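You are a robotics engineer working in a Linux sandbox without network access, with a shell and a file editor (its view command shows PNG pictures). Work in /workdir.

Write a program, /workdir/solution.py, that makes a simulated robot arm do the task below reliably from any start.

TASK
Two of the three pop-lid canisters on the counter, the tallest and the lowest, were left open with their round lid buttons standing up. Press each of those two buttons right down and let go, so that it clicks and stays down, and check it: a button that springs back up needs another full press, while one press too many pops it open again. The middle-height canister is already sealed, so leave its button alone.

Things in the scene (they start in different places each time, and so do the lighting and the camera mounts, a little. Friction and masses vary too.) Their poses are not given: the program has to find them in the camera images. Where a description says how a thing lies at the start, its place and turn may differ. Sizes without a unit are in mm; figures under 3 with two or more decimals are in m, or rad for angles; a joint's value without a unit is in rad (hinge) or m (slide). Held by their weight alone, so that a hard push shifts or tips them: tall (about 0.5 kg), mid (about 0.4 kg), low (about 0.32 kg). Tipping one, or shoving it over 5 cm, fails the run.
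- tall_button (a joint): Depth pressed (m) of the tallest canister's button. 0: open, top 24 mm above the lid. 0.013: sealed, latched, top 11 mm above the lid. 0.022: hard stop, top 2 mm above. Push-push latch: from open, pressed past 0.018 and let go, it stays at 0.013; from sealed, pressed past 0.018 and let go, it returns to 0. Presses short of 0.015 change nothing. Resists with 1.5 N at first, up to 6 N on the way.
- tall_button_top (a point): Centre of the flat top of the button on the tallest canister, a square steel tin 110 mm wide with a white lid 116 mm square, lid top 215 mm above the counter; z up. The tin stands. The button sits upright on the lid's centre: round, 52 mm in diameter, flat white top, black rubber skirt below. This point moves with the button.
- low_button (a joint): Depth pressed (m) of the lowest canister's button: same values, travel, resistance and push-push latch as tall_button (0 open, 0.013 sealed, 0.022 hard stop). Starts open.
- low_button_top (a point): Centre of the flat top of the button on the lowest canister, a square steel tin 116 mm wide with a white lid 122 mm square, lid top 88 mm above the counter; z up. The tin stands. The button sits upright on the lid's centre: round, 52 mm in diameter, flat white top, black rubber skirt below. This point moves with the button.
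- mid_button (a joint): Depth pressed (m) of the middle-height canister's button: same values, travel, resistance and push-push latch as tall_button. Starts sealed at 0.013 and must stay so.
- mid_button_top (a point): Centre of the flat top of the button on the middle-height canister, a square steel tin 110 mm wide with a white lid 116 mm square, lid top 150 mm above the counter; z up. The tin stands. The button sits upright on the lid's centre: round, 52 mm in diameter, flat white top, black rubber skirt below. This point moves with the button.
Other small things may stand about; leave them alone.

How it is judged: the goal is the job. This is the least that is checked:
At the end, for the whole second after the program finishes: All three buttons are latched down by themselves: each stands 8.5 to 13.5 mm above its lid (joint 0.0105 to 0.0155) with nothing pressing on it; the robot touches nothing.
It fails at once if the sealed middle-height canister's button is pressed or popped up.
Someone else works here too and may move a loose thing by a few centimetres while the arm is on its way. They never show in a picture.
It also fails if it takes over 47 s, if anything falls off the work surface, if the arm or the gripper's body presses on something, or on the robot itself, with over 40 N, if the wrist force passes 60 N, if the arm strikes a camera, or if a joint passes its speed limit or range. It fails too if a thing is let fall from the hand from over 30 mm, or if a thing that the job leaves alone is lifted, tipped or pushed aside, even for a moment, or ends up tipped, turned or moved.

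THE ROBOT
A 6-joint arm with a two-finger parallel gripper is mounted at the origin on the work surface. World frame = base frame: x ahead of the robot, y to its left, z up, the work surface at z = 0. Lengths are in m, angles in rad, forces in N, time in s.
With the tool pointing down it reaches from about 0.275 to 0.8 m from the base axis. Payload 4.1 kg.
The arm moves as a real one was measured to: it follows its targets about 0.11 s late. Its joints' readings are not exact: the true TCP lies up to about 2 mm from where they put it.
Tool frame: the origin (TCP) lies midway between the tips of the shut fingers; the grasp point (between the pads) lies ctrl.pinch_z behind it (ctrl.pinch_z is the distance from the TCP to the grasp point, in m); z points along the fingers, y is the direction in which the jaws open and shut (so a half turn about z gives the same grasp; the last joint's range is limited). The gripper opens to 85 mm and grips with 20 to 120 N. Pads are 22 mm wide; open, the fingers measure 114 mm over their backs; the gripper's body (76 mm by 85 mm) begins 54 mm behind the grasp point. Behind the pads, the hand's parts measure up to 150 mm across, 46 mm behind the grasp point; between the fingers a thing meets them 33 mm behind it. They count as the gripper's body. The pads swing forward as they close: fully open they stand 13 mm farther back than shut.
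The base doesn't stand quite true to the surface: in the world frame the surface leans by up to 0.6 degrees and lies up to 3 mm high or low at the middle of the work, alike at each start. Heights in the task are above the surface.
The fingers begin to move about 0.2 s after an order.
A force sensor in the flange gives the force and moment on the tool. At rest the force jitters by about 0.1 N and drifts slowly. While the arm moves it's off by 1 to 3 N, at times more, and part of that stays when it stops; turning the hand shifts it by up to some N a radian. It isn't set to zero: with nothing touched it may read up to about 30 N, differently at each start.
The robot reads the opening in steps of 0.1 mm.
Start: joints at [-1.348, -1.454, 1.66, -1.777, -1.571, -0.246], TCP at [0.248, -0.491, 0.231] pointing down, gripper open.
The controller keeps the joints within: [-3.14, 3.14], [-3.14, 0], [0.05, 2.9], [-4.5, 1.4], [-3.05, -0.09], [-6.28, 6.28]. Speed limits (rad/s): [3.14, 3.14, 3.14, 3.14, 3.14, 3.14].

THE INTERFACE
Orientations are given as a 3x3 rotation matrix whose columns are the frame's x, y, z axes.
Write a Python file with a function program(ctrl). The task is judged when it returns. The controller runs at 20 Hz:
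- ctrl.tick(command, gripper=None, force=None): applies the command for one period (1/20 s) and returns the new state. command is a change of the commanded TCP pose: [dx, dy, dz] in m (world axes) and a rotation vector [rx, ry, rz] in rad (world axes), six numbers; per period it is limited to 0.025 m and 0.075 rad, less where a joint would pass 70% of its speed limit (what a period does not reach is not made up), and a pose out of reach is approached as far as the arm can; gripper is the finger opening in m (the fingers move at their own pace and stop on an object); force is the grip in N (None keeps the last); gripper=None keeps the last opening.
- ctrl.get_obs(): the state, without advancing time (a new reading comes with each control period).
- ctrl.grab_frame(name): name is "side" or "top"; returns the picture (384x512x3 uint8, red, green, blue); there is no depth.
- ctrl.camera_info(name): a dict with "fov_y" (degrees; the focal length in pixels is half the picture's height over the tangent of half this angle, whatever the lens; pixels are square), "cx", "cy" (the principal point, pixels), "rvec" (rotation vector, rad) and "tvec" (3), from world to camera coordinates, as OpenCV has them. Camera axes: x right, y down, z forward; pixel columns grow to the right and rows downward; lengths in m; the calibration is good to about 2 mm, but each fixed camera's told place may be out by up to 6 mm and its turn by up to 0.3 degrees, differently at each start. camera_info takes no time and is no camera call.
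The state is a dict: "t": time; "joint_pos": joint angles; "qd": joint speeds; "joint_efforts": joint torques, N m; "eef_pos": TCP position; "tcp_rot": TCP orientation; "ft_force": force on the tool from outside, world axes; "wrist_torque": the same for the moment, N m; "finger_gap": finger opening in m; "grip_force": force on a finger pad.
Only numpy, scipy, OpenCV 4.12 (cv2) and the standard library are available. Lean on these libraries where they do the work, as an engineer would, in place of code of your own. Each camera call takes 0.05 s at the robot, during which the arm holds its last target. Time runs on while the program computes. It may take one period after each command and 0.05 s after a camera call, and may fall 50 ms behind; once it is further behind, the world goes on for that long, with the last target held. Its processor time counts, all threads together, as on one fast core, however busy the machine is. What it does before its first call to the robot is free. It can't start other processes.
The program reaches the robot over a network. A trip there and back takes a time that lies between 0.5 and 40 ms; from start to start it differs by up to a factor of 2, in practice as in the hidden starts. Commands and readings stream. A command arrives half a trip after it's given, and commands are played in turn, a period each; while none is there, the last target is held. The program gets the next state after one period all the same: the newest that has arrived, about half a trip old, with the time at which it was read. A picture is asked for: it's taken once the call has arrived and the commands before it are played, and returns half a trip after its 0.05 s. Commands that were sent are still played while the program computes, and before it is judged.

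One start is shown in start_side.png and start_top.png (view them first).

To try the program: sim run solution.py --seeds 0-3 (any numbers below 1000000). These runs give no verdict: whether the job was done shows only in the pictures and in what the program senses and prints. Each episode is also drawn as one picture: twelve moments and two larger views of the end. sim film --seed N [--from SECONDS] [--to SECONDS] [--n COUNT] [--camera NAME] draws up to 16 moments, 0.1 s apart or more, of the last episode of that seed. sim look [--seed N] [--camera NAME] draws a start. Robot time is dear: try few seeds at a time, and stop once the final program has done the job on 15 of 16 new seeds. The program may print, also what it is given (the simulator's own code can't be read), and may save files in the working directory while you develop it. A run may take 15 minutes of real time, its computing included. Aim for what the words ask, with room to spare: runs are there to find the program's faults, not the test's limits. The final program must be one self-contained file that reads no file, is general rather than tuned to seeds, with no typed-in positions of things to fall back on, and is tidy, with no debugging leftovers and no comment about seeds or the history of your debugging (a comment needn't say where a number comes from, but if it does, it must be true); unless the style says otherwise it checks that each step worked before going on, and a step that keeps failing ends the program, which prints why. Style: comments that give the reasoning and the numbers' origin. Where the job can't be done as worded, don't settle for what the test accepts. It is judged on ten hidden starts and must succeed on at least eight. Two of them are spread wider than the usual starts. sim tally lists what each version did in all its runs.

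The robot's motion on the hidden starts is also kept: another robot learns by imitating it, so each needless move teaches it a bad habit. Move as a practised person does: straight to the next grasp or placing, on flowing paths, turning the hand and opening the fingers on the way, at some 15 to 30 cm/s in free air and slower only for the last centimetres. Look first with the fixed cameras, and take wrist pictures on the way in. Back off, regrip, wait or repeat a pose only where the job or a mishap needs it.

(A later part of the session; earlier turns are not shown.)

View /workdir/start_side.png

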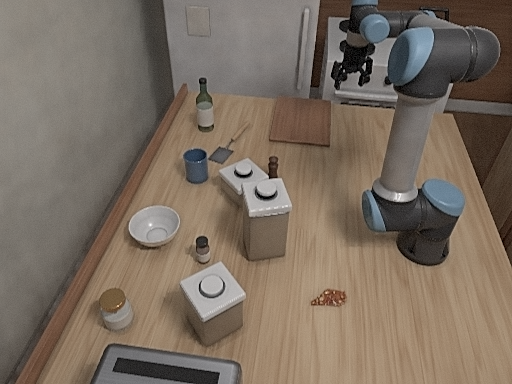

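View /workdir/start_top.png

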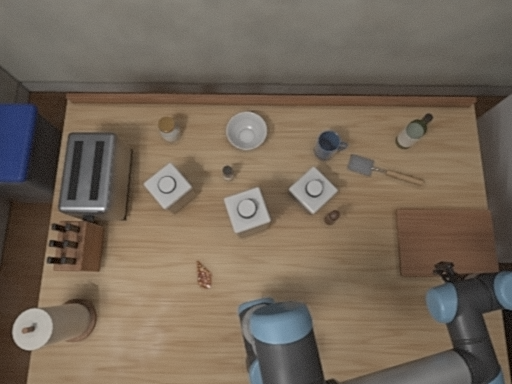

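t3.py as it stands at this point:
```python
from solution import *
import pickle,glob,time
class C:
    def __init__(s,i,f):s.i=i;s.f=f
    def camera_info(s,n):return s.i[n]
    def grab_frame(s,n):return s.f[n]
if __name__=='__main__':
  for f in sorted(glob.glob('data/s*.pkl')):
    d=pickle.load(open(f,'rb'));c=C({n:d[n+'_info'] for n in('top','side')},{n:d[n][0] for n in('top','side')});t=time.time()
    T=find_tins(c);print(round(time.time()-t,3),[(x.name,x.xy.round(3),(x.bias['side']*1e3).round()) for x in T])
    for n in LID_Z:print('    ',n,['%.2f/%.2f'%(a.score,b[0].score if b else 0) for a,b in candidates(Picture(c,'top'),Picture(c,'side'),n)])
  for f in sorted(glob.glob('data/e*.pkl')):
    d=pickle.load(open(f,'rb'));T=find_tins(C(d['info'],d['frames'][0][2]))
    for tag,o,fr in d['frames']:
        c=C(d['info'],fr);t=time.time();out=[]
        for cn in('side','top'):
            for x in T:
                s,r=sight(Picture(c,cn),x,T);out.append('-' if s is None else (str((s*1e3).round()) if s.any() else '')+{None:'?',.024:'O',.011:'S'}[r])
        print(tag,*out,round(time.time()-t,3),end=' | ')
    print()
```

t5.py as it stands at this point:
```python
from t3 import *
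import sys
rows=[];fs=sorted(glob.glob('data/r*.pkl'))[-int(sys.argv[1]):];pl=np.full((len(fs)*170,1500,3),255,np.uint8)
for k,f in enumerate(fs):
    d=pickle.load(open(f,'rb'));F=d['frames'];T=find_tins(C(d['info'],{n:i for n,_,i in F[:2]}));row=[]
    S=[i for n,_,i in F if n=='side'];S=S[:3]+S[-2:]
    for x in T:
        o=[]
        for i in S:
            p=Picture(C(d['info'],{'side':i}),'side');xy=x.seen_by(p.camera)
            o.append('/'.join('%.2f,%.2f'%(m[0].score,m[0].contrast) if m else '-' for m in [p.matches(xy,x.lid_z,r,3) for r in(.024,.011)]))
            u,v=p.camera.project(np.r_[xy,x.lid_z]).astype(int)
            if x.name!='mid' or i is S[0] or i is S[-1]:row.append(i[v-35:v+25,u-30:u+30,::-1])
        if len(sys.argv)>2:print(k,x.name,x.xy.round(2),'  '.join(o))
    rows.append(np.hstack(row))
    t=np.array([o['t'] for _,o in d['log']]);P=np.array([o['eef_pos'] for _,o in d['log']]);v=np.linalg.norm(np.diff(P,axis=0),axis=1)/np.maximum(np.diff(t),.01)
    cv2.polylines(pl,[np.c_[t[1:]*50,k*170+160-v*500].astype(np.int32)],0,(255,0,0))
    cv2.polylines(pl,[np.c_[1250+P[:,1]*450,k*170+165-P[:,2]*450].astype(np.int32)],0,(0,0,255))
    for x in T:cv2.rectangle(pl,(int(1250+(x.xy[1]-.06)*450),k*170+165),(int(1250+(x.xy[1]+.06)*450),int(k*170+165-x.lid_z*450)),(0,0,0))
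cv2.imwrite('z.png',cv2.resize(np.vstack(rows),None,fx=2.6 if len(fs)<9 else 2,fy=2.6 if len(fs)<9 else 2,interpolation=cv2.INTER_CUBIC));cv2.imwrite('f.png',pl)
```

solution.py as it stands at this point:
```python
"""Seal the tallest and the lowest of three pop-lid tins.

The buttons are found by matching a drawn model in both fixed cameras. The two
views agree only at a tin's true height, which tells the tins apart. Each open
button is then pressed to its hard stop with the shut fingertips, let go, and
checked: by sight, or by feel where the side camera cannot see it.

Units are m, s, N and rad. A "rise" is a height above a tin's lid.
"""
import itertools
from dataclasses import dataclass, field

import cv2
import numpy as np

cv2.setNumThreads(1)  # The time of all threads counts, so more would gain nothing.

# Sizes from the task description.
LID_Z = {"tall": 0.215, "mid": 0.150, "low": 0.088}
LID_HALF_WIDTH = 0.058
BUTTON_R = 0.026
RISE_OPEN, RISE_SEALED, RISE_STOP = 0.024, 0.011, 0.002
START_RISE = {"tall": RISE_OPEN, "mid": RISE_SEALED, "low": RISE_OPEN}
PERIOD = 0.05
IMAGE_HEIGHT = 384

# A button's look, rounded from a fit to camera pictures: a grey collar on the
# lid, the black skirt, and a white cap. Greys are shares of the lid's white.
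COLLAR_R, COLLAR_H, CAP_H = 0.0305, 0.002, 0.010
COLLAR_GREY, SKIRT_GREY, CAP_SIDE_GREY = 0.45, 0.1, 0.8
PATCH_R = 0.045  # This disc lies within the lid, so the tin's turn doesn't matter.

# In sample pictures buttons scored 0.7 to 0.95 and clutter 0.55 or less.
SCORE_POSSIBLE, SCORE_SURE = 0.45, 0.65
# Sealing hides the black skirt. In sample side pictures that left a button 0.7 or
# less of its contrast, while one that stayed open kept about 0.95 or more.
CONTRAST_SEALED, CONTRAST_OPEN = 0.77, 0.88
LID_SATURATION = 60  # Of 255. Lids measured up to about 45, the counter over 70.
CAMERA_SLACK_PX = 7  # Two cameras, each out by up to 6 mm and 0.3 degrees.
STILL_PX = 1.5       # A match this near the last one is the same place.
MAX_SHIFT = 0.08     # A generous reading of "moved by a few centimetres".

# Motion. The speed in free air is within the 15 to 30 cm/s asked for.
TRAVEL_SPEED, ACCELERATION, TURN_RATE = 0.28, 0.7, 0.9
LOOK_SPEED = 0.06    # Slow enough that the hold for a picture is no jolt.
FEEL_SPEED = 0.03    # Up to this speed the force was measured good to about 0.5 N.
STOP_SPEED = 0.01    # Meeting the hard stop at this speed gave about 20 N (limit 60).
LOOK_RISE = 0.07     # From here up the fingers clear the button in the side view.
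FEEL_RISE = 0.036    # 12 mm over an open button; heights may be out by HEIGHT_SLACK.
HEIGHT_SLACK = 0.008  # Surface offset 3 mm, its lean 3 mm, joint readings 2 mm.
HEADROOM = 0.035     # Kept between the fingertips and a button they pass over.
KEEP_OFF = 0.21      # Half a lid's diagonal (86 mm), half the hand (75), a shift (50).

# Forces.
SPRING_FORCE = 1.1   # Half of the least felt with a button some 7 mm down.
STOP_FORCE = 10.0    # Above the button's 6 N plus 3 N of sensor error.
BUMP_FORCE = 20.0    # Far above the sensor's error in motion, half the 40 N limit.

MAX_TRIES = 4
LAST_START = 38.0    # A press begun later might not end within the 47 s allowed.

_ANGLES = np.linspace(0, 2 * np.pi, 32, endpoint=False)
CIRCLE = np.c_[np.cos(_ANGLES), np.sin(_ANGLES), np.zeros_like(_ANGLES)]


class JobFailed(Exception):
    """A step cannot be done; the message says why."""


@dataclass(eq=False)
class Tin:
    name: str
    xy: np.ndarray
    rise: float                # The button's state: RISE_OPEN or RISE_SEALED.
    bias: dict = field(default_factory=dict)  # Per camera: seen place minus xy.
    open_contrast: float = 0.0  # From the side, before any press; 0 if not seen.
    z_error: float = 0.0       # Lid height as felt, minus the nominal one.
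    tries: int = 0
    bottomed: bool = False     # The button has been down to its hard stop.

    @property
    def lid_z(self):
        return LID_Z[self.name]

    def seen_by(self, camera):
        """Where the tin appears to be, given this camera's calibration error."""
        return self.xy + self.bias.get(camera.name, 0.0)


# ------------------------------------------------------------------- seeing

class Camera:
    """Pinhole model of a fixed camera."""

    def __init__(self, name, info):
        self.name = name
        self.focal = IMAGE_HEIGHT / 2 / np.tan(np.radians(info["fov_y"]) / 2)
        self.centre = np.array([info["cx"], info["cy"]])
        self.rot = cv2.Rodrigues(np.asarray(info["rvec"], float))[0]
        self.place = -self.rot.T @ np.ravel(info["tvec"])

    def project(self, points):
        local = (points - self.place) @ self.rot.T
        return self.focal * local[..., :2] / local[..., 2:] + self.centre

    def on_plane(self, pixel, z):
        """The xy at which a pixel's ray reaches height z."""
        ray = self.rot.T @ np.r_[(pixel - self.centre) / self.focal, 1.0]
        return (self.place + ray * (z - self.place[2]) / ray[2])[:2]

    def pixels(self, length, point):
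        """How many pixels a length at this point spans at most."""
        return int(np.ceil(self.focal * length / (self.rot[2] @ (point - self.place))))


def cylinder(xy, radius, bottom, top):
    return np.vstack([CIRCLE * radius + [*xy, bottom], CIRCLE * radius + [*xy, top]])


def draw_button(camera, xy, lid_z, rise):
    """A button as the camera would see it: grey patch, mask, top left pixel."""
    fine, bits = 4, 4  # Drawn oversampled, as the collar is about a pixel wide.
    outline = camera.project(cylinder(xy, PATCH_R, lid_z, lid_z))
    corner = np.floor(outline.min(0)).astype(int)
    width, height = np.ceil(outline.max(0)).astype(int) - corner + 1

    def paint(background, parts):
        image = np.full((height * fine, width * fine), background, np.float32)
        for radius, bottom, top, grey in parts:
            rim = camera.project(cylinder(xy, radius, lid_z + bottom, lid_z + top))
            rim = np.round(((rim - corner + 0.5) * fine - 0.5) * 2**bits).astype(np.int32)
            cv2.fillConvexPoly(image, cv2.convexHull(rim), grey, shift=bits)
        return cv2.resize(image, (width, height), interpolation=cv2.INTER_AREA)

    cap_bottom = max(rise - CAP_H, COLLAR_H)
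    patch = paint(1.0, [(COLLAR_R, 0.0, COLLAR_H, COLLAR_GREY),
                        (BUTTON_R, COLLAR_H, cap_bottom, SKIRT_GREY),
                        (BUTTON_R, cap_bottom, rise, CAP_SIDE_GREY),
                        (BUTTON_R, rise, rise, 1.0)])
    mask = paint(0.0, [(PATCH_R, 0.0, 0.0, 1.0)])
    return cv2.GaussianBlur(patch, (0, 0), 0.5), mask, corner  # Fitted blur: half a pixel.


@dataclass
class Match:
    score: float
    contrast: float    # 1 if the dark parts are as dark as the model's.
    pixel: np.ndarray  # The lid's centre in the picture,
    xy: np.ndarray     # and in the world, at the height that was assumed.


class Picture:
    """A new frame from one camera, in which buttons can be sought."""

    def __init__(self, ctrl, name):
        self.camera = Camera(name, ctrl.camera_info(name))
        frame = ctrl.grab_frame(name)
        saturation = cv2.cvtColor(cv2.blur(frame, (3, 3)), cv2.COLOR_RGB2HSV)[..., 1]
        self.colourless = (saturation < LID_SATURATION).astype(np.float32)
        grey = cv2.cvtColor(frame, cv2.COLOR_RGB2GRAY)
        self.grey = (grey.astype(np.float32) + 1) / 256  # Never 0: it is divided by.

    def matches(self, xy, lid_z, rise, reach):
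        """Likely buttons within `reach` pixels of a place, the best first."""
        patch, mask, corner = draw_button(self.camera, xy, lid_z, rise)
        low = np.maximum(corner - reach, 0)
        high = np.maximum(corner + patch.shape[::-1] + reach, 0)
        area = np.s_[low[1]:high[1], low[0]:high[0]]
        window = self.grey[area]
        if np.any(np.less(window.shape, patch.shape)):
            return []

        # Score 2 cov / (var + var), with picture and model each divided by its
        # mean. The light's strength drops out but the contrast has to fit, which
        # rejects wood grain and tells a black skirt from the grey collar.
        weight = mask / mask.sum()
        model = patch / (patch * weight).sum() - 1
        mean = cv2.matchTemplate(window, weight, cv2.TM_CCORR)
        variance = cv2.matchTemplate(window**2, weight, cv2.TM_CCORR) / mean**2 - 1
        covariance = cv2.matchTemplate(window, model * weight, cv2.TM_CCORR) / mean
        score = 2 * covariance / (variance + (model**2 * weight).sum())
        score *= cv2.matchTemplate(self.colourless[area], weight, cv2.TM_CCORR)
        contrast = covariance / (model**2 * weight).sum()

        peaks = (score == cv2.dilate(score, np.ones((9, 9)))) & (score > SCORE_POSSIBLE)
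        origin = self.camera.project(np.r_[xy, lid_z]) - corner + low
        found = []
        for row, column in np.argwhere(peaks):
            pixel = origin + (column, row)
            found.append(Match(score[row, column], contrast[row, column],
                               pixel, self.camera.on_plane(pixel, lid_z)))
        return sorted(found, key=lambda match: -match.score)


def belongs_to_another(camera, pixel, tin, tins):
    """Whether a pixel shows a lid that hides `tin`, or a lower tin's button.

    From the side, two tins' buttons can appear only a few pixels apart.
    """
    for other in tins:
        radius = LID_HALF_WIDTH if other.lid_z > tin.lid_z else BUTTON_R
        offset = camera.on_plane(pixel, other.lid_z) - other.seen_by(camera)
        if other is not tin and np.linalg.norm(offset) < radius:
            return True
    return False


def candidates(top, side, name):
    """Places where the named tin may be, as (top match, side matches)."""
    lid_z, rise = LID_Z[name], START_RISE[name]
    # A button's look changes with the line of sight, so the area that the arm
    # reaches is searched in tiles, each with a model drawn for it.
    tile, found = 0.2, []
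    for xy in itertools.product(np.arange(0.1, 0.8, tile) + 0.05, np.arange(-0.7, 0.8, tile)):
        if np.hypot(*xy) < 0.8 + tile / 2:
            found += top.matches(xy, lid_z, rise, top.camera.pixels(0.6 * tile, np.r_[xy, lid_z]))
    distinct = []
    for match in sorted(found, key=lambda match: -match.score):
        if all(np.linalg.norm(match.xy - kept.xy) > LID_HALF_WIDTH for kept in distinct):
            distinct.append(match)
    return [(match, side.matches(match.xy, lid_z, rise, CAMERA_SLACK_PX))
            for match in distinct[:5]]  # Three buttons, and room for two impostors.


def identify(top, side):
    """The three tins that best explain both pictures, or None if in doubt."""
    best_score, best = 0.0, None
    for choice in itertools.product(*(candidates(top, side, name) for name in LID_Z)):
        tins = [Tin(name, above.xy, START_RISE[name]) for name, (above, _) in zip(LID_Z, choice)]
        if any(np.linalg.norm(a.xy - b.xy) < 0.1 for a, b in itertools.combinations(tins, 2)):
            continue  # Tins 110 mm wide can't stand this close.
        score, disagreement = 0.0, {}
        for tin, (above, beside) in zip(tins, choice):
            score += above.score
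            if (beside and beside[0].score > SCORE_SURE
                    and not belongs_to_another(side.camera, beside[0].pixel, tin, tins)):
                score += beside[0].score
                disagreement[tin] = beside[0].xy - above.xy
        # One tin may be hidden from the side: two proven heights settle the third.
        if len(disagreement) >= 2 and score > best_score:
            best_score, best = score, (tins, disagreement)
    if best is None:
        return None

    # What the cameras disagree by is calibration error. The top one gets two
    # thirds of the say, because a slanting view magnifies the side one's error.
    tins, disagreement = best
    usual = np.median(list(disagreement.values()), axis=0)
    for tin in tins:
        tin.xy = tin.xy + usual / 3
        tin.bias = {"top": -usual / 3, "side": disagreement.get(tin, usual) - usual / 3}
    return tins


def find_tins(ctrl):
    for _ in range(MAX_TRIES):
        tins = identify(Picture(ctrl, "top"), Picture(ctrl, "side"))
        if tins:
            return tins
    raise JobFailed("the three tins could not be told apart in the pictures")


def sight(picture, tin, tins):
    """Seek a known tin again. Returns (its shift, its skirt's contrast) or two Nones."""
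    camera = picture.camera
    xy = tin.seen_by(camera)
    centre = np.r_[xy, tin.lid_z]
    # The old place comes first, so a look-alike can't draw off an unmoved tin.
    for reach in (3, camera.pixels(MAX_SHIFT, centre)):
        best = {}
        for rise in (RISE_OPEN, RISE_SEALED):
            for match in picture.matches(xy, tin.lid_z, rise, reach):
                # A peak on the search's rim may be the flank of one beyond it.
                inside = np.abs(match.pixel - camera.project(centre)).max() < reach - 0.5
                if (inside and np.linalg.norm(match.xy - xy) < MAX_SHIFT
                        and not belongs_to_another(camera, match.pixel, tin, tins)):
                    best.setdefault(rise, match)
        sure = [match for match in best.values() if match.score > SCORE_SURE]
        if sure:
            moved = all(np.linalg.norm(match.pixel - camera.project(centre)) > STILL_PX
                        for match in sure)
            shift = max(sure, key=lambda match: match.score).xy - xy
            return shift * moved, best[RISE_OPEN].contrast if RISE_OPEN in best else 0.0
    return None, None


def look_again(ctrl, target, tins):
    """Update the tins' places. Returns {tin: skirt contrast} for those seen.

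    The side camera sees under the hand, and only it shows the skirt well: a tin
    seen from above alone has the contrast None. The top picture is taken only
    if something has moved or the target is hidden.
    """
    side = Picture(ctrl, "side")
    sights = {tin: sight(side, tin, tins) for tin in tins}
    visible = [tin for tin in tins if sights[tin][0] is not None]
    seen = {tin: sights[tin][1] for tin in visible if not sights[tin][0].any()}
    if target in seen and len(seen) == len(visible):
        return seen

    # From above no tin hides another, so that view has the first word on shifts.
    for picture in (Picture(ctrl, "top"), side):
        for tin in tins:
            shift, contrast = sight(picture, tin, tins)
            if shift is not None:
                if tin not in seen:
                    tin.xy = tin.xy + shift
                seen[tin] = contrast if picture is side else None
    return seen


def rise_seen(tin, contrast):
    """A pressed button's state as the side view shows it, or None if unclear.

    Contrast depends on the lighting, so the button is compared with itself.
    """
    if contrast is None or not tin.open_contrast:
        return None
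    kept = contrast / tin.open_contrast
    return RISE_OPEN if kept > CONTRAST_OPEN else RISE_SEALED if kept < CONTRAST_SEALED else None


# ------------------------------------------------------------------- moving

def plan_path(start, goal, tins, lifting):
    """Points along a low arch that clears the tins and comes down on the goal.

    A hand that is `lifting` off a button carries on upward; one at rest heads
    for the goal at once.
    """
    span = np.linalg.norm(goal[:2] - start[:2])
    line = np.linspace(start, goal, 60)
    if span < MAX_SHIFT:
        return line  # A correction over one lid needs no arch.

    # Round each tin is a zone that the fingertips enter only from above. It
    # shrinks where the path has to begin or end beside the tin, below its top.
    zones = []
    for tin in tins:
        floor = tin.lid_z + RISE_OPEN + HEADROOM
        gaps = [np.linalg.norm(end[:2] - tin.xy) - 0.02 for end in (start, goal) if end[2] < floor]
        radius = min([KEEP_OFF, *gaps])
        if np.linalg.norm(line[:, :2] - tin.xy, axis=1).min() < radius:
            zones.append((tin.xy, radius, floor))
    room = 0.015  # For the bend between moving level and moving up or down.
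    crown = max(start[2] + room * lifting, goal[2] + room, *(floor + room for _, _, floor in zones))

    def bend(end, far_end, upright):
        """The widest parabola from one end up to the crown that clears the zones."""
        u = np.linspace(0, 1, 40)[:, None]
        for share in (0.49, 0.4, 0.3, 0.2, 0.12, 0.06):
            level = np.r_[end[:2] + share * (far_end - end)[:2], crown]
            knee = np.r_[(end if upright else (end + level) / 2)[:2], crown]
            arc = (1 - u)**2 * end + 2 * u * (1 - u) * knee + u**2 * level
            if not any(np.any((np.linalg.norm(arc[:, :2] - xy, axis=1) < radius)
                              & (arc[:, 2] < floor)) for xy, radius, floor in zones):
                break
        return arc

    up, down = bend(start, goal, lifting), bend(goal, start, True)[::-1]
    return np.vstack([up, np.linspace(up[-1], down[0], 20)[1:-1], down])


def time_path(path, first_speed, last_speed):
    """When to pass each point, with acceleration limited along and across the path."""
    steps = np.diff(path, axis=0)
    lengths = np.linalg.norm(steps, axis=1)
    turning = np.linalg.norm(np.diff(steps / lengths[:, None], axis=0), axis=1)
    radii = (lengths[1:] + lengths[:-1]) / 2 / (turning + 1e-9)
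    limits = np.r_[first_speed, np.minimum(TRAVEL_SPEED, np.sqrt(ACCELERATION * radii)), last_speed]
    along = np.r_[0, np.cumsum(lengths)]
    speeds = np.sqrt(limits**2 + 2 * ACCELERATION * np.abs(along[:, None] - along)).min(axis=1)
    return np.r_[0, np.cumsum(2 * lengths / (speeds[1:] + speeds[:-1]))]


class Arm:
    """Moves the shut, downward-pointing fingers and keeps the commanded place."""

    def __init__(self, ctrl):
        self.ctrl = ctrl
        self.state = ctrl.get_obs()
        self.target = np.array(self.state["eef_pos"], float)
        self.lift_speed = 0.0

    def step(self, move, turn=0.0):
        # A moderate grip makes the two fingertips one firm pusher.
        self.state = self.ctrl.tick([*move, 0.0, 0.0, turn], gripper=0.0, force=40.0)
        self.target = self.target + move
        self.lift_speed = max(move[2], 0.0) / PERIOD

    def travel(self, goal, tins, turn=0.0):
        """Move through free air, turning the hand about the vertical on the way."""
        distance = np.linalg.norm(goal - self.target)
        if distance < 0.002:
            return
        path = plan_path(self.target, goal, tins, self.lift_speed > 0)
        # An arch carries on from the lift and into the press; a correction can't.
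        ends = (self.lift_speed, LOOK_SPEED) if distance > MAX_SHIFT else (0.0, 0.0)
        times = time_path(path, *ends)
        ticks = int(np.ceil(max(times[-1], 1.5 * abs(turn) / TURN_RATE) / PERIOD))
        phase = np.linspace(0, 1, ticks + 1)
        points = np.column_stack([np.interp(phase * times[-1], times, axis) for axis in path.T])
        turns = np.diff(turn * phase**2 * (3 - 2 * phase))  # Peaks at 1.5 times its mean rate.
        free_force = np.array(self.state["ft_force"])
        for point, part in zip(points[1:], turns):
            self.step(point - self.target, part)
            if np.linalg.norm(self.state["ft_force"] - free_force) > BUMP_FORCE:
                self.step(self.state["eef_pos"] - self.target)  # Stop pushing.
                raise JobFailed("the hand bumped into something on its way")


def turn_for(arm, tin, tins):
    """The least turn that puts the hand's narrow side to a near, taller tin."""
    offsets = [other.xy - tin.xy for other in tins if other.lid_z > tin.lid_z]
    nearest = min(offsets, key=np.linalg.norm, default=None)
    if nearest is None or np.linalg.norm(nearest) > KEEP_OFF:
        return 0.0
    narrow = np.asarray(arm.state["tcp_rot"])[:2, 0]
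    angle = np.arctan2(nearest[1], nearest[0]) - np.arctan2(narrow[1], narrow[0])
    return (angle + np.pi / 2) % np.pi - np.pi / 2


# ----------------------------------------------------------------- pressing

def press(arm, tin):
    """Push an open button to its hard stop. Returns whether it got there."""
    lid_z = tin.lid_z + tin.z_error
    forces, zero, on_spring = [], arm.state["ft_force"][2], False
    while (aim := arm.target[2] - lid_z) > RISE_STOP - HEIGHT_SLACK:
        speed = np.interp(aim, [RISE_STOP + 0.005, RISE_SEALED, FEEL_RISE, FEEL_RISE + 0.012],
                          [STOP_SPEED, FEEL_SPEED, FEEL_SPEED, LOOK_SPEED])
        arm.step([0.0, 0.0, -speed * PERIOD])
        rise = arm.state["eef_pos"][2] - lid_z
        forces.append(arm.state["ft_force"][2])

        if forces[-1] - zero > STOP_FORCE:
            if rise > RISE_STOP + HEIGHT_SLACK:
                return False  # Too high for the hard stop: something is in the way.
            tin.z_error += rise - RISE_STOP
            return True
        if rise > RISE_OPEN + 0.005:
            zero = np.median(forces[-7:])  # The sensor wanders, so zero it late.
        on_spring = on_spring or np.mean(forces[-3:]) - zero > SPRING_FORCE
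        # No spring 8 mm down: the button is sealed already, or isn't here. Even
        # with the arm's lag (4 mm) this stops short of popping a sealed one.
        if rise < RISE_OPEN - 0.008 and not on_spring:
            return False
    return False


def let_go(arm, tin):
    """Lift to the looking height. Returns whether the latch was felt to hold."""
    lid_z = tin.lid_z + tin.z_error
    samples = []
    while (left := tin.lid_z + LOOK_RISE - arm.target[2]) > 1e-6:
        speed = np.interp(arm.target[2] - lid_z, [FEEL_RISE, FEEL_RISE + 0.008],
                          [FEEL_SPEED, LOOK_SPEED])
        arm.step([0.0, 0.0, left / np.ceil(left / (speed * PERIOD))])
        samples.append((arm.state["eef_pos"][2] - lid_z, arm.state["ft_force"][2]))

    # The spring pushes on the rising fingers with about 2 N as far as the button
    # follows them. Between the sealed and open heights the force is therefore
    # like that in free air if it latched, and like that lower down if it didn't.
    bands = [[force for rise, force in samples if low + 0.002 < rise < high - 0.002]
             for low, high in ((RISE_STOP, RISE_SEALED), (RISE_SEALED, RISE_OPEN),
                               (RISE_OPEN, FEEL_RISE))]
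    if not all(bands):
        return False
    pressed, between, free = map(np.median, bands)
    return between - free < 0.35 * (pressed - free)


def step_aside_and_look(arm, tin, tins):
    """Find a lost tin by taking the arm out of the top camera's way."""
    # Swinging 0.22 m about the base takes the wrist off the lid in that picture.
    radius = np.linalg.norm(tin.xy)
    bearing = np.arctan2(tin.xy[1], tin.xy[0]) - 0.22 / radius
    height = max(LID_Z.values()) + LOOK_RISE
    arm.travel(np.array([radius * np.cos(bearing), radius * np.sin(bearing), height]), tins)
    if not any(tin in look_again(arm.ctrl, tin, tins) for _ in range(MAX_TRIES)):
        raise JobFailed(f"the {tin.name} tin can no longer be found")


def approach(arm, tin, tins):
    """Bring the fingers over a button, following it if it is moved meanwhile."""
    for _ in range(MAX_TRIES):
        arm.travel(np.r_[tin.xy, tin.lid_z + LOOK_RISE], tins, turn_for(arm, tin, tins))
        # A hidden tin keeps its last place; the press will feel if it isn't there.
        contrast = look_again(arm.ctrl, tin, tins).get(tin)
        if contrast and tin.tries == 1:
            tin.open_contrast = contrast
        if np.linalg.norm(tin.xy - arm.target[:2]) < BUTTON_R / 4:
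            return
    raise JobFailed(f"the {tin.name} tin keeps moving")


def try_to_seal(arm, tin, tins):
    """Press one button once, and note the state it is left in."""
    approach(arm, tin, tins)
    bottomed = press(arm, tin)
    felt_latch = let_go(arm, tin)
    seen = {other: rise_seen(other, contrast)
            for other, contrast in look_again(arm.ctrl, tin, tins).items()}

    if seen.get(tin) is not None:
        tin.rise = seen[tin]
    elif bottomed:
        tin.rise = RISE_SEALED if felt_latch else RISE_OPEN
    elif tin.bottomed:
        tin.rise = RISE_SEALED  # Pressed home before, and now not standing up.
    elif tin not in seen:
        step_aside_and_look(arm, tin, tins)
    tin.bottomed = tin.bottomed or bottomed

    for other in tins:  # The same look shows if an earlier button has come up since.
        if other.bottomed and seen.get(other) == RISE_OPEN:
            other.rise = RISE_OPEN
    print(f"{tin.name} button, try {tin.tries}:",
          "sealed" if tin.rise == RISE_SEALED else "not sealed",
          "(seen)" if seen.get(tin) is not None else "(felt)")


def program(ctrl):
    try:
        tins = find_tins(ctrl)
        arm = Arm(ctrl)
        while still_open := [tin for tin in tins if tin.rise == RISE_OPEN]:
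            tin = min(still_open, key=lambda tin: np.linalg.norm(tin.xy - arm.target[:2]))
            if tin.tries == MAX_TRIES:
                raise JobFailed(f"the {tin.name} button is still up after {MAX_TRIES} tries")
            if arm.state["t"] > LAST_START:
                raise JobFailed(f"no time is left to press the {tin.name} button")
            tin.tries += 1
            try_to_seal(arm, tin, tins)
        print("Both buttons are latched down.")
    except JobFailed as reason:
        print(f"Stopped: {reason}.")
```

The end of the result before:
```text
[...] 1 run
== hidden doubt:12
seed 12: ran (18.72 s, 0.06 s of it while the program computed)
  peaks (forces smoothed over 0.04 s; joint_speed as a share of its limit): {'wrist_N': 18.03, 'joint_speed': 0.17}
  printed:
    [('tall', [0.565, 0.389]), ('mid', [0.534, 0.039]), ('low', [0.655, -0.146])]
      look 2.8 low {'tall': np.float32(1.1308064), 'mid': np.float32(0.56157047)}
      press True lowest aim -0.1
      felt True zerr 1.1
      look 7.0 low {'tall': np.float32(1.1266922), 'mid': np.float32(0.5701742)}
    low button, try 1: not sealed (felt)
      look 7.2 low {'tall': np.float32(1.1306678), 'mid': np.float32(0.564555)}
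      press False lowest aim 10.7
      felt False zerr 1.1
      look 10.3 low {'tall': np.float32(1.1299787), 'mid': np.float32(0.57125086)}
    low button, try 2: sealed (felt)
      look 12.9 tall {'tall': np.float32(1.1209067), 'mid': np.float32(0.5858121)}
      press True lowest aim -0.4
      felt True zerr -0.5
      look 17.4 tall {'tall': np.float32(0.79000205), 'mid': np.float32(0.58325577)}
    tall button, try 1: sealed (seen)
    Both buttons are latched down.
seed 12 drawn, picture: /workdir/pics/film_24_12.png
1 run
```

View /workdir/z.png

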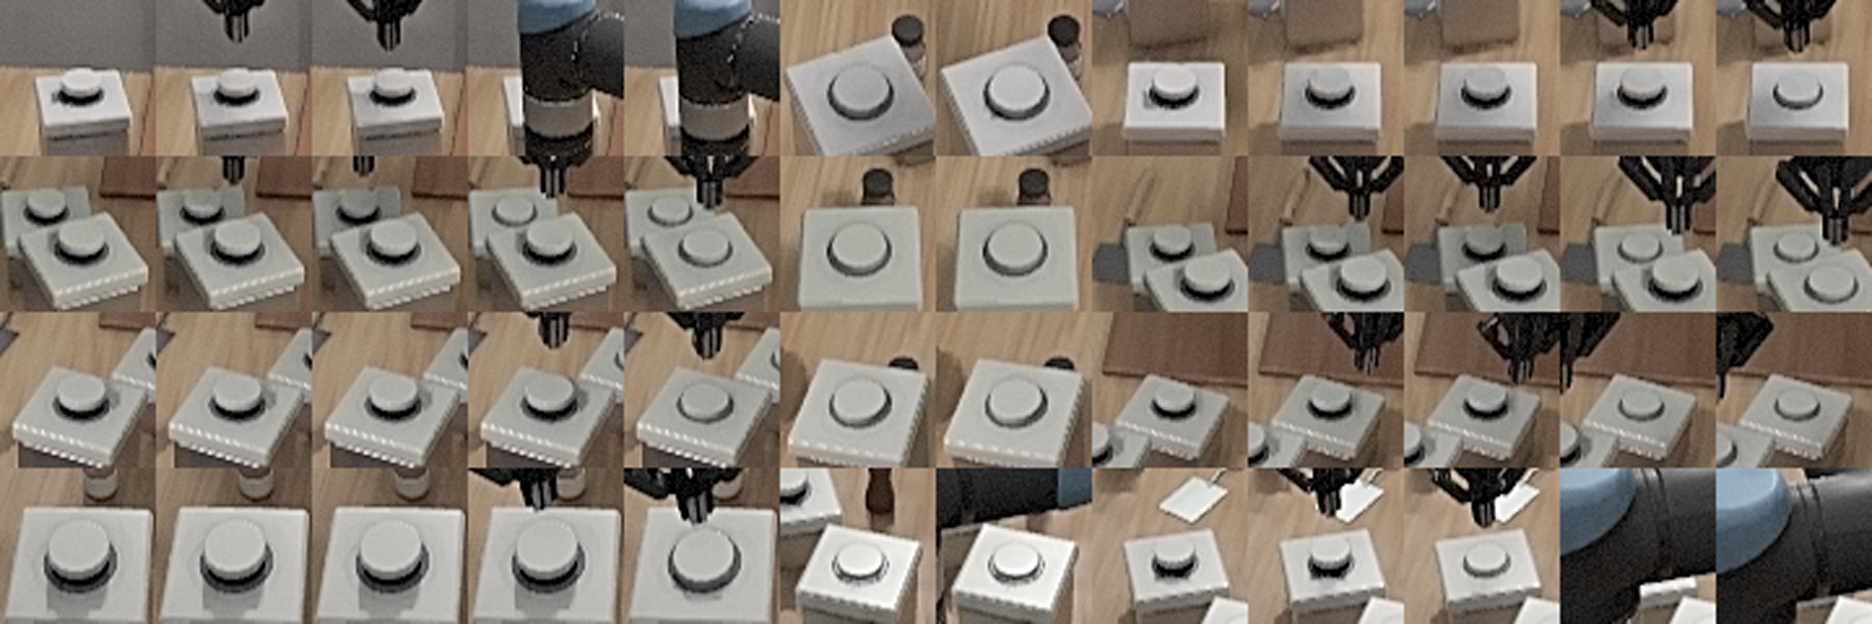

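```bash
cd /workdir; sed -i 's/No spring 8 mm down/No spring 7 mm down/; s/rise < RISE_OPEN - 0.008 and/rise < RISE_OPEN - 0.007 and/; s/# Half of the least felt with a button some 7 mm down./# About half of what a button gave 5 mm down./; s/^# Sealing hides the black skirt. In sample side pictures that left a button 0.7 or/# Sealing hides the black skirt. In sample side pictures that left a button about 0.7 or/' solution.py
cat > t6.py <<'E'
from t3 import *
ok=n=0
for f in sorted(glob.glob('data/[sr]*.pkl')):
    d=pickle.load(open(f,'rb'))
    if 'info' in d: I=d['info'];F={k:i for k,_,i in d['frames'][:2]}
    else: I={k:d[k+'_info'] for k in('top','side')};F={k:d[k][0] for k in I}
    T=find_tins(C(I,F));cam=Camera('side',I['side'])
    for x in T:
        s=F['side'].copy();cv2.circle(s,tuple(cam.project(np.r_[x.seen_by(cam),x.lid_z]).astype(int).tolist()),12,(160,160,160),-1)
        c=C(I,dict(F,side=s));U=identify(Picture(c,'top'),Picture(c,'side'));n+=1
        g=U and all(np.linalg.norm(a.xy-b.xy)<.005 for a,b in zip(T,U));ok+=bool(g)
        if not g:print(f,x.name,U)
print(ok,n)
u,v=cam.project(np.r_[T[2].xy,.088]).astype(int)
cv2.imwrite('z.png',cv2.resize(np.hstack([i[v-35:v+25,u-30:u+30,::-1] for k,_,i in d['frames'] if k=='side']),None,fx=3,fy=3))
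E
python3 t6.py; sim run solution.py --seeds 100-107
```

View /workdir/z.png

```text
60 60
seed 100: ran (14.7 s)
  peaks (forces smoothed over 0.04 s; joint_speed as a share of its limit): {'wrist_N': 17.64, 'joint_speed': 0.19}
  printed:
    low button, try 1: sealed (seen)
    tall button, try 1: sealed (seen)
    Both buttons are latched down.
seed 101: ran (13.86 s)
  peaks (forces smoothed over 0.04 s; joint_speed as a share of its limit): {'wrist_N': 19.38, 'joint_speed': 0.2}
  printed:
    tall button, try 1: sealed (seen)
    low button, try 1: sealed (seen)
    Both buttons are latched down.
seed 102: ran (13.22 s)
  peaks (forces smoothed over 0.04 s; joint_speed as a share of its limit): {'wrist_N': 18.07, 'joint_speed': 0.2}
  printed:
    low button, try 1: sealed (seen)
    tall button, try 1: sealed (seen)
    Both buttons are latched down.
seed 103: ran (13.96 s)
  peaks (forces smoothed over 0.04 s; joint_speed as a share of its limit): {'wrist_N': 21.37, 'joint_speed': 0.26}
  printed:
    low button, try 1: sealed (seen)
    tall button, try 1: sealed (seen)
    Both buttons are latched down.
seed 104: ran (14.21 s)
  peaks (forces smoothed over 0.04 s; joint_speed as a share of its limit): {'wrist_N': 17.72, 'joint_speed': 0.21}
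  printed:
    low button, try 1: sealed (seen)
    tall button, try 1: sealed (seen)
    Both buttons are latched down.
seed 105: ran (14.5 s)
  peaks (forces smoothed over 0.04 s; joint_speed as a share of its limit): {'wrist_N': 17.9, 'joint_speed': 0.21}
  printed:
    tall button, try 1: sealed (seen)
    low button, try 1: sealed (felt)
    Both buttons are latched down.
seed 106: ran (13.43 s)
  peaks (forces smoothed over 0.04 s; joint_speed as a share of its limit): {'wrist_N': 17.35, 'joint_speed': 0.2}
  printed:
    tall button, try 1: sealed (seen)
    low button, try 1: sealed (seen)
    Both buttons are latched down.
seed 107: ran (14.33 s)
  peaks (forces smoothed over 0.04 s; joint_speed as a share of its limit): {'wrist_N': 16.3, 'joint_speed': 0.3}
  printed:
    low button, try 1: sealed (seen)
    tall button, try 1: sealed (seen)
    Both buttons are latched down.
seed 100 drawn, picture: /workdir/pics/film_32_100.png
seed 101 drawn, picture: /workdir/pics/film_32_101.png
seed 102 drawn, picture: /workdir/pics/film_32_102.png
seed 103 drawn, picture: /workdir/pics/film_32_103.png
seed 104 drawn, picture: /workdir/pics/film_32_104.png
seed 105 drawn, picture: /workdir/pics/film_32_105.png
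seed 106 drawn, picture: /workdir/pics/film_32_106.png
seed 107 drawn, picture: /workdir/pics/film_32_107.png
8 run
Traceback (most recent call last):
  File "/workdir/t6.py", line 15, in <module>
    cv2.imwrite('z.png',cv2.resize(np.hstack([i[v-35:v+25,u-30:u+30,::-1] for k,_,i in d['frames'] if k=='side']),None,fx=3,fy=3))
                                                                                       ~^^^^^^^^^^
KeyError: 'frames'
```

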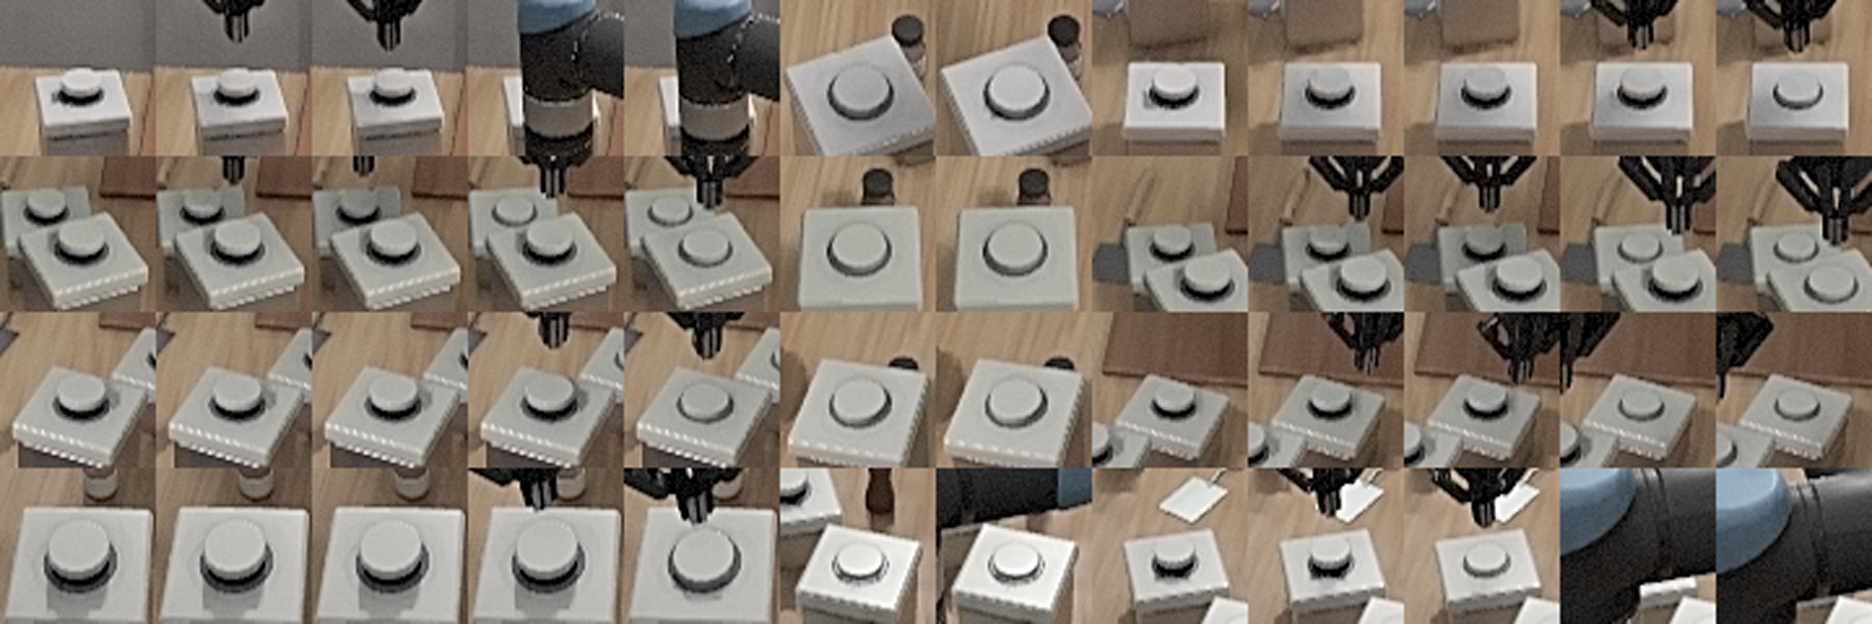

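```bash
cd /workdir; sim run solution.py --seeds 108-115; cat > t7.py <<'E'
from t3 import *
d=pickle.load(open(sorted(glob.glob('data/r*.pkl'))[-1],'rb'));T=find_tins(C(d['info'],{k:i for k,_,i in d['frames'][:2]}))
u,v=Camera('side',d['info']['side']).project(np.r_[T[2].xy,.088]).astype(int)
cv2.imwrite('z.png',cv2.resize(np.hstack([i[v-35:v+25,u-30:u+30,::-1] for k,_,i in d['frames'] if k=='side']),None,fx=3,fy=3))
ims=[]
for s in range(100,116):
    i=cv2.imread(sorted(glob.glob(f'pics/film_*_{s}.png'))[-1])[745:1115,730:1080];i=cv2.resize(i,None,fx=1.35,fy=1.35,interpolation=cv2.INTER_CUBIC)
    cv2.putText(i,str(s),(5,25),0,.8,(0,255,255),2);ims.append(i)
for k in(0,1):cv2.imwrite(f'end{k}.png',np.vstack([np.hstack(ims[k*8+j:k*8+j+4]) for j in(0,4)]))
E
python3 t7.py; sim tally
```

View /workdir/z.png

View /workdir/end0.png

View /workdir/end1.png

```text
seed 108: ran (14.06 s)
  peaks (forces smoothed over 0.04 s; joint_speed as a share of its limit): {'wrist_N': 17.86, 'joint_speed': 0.2}
  printed:
    tall button, try 1: sealed (seen)
    low button, try 1: sealed (seen)
    Both buttons are latched down.
seed 109: ran (14.18 s)
  peaks (forces smoothed over 0.04 s; joint_speed as a share of its limit): {'wrist_N': 15.15, 'joint_speed': 0.2}
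  printed:
    low button, try 1: sealed (seen)
    tall button, try 1: sealed (seen)
    Both buttons are latched down.
seed 110: ran (14.23 s)
  peaks (forces smoothed over 0.04 s; joint_speed as a share of its limit): {'wrist_N': 16.16, 'joint_speed': 0.19}
  printed:
    tall button, try 1: sealed (seen)
    low button, try 1: sealed (seen)
    Both buttons are latched down.
seed 111: ran (14.21 s)
  peaks (forces smoothed over 0.04 s; joint_speed as a share of its limit): {'wrist_N': 17.75, 'joint_speed': 0.19}
  printed:
    low button, try 1: sealed (seen)
    tall button, try 1: sealed (seen)
    Both buttons are latched down.
seed 112: ran (13.26 s)
  peaks (forces smoothed over 0.04 s; joint_speed as a share of its limit): {'wrist_N': 21.33, 'joint_speed': 0.21}
  printed:
    tall button, try 1: sealed (seen)
    low button, try 1: sealed (seen)
    Both buttons are latched down.
seed 113: ran (13.01 s)
  peaks (forces smoothed over 0.04 s; joint_speed as a share of its limit): {'wrist_N': 16.96, 'joint_speed': 0.2}
  printed:
    low button, try 1: sealed (seen)
    tall button, try 1: sealed (seen)
    Both buttons are latched down.
seed 114: ran (13.95 s)
  peaks (forces smoothed over 0.04 s; joint_speed as a share of its limit): {'wrist_N': 20.59, 'joint_speed': 0.22}
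  printed:
    tall button, try 1: sealed (seen)
    low button, try 1: sealed (seen)
    Both buttons are latched down.
seed 115: ran (13.96 s)
  peaks (forces smoothed over 0.04 s; joint_speed as a share of its limit): {'wrist_N': 17.75, 'joint_speed': 0.18}
  printed:
    low button, try 1: sealed (seen)
    tall button, try 1: sealed (seen)
    Both buttons are latched down.
seed 108 drawn, picture: /workdir/pics/film_40_108.png
seed 109 drawn, picture: /workdir/pics/film_40_109.png
seed 110 drawn, picture: /workdir/pics/film_40_110.png
seed 111 drawn, picture: /workdir/pics/film_40_111.png
seed 112 drawn, picture: /workdir/pics/film_40_112.png
seed 113 drawn, picture: /workdir/pics/film_40_113.png
seed 114 drawn, picture: /workdir/pics/film_40_114.png
seed 115 drawn, picture: /workdir/pics/film_40_115.png
8 run
version 1, grab.py: 8 runs, on seeds 0-7; peak wrist force 0 N, highest fall 0 mm, largest shift of a thing to be left alone 0 mm
version 2, exp.py: 4 runs, on seeds 0-3; peak wrist force 24 N, highest fall 0 mm, largest shift of a thing to be left alone 0 mm
version 3, dev.py: 8 runs, on seeds 10-17; peak wrist force 20 N, highest fall 0 mm, largest shift of a thing to be left alone 0 mm
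version 4, inj0.py: 1 runs, on seeds 20; peak wrist force 17 N, highest fall 0 mm, largest shift of a thing to be left alone 0 mm
version 5, inj1.py: 1 runs, on seeds 1; peak wrist force 16 N, highest fall 0 mm, largest shift of a thing to be left alone 0 mm
version 6, inj2.py: 1 runs, on seeds 3; peak wrist force 19 N, highest fall 0 mm, largest shift of a thing to be left alone 0 mm
version 7, inj3.py: 1 runs, on seeds 12; peak wrist force 18 N, highest fall 0 mm, largest shift of a thing to be left alone 0 mm
version 8, solution.py as it stands: 16 runs, on seeds 100-115; peak wrist force 21 N, highest fall 0 mm, largest shift of a thing to be left alone 0 mm
```

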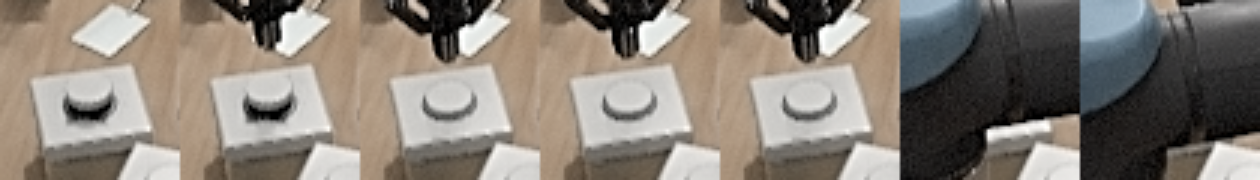

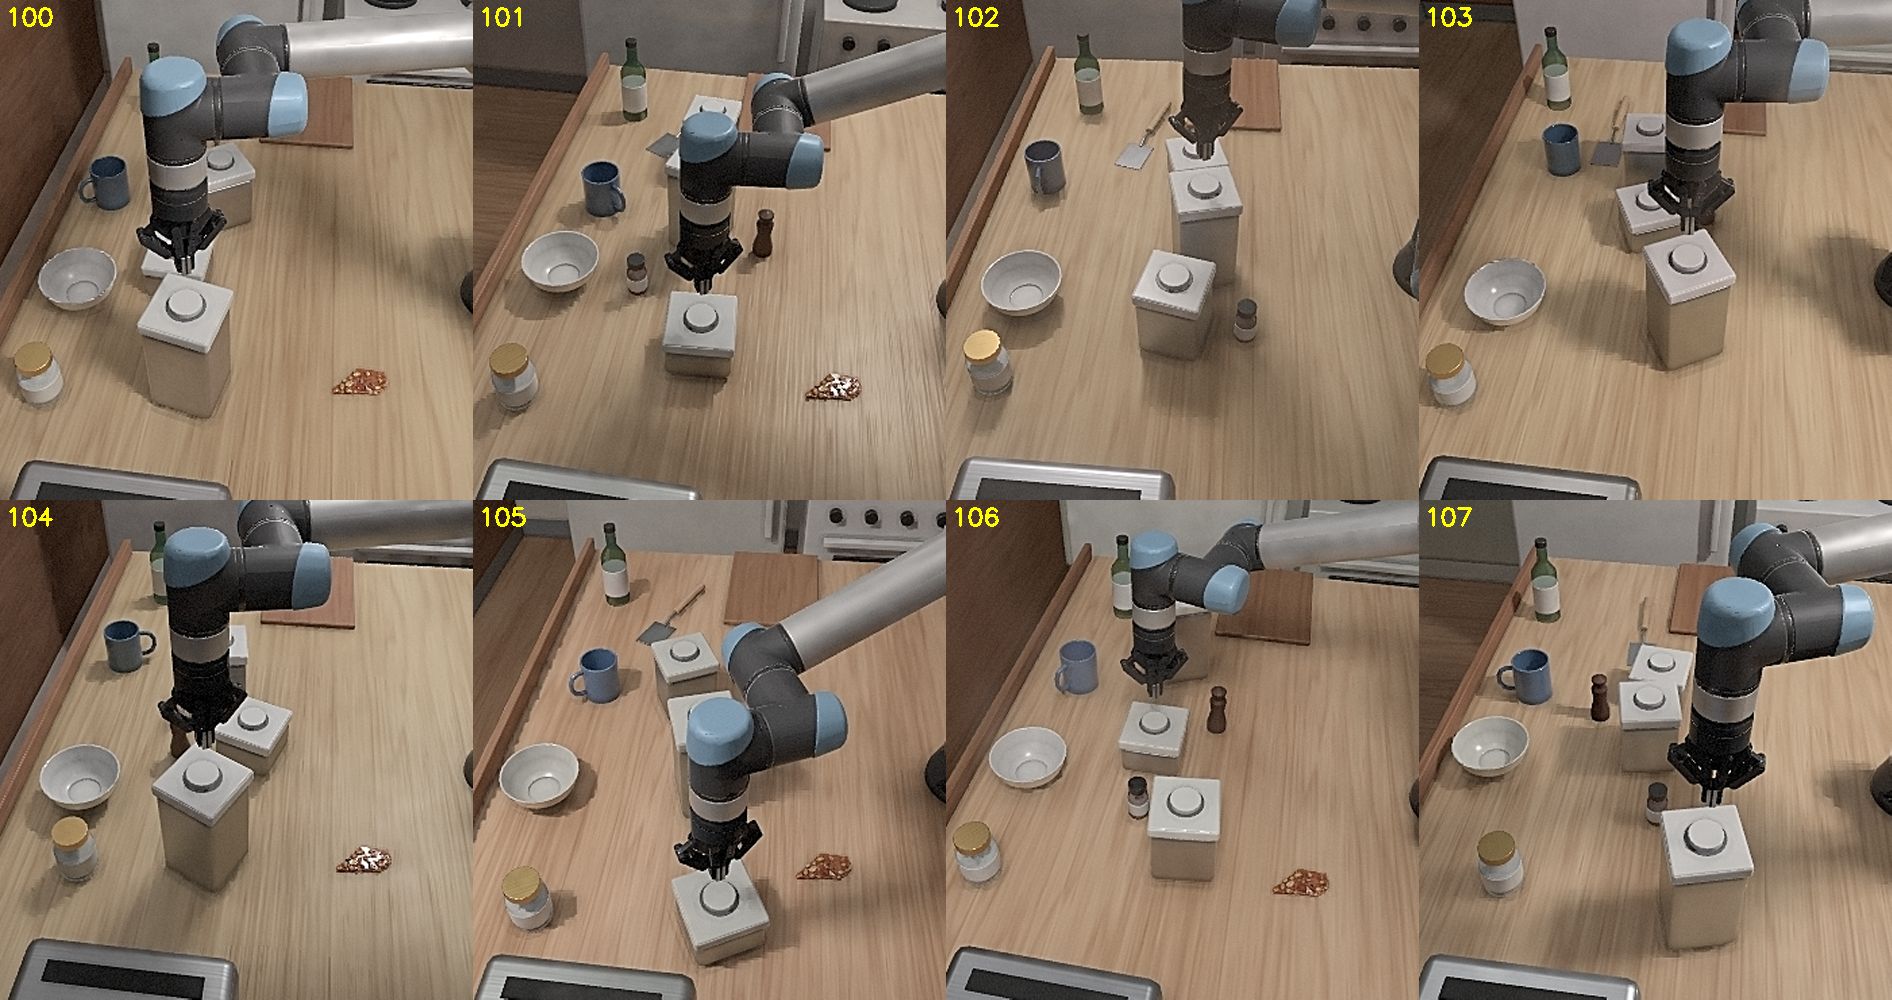

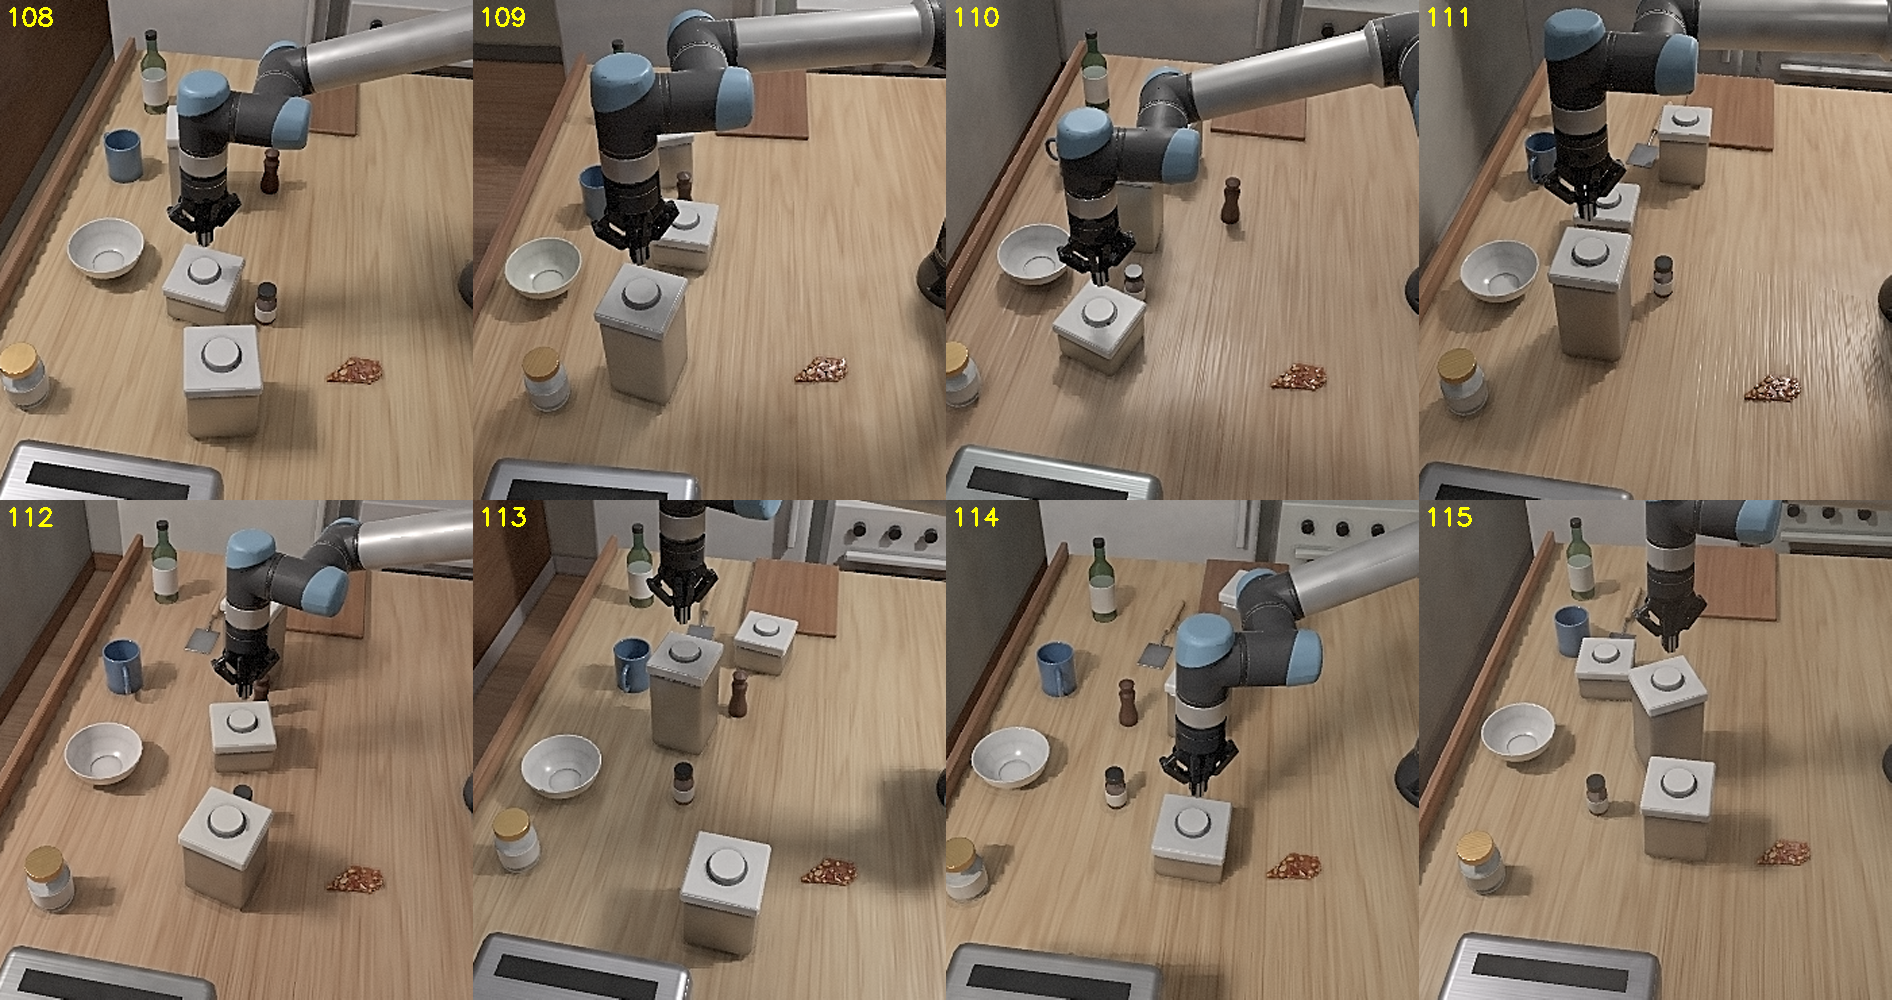

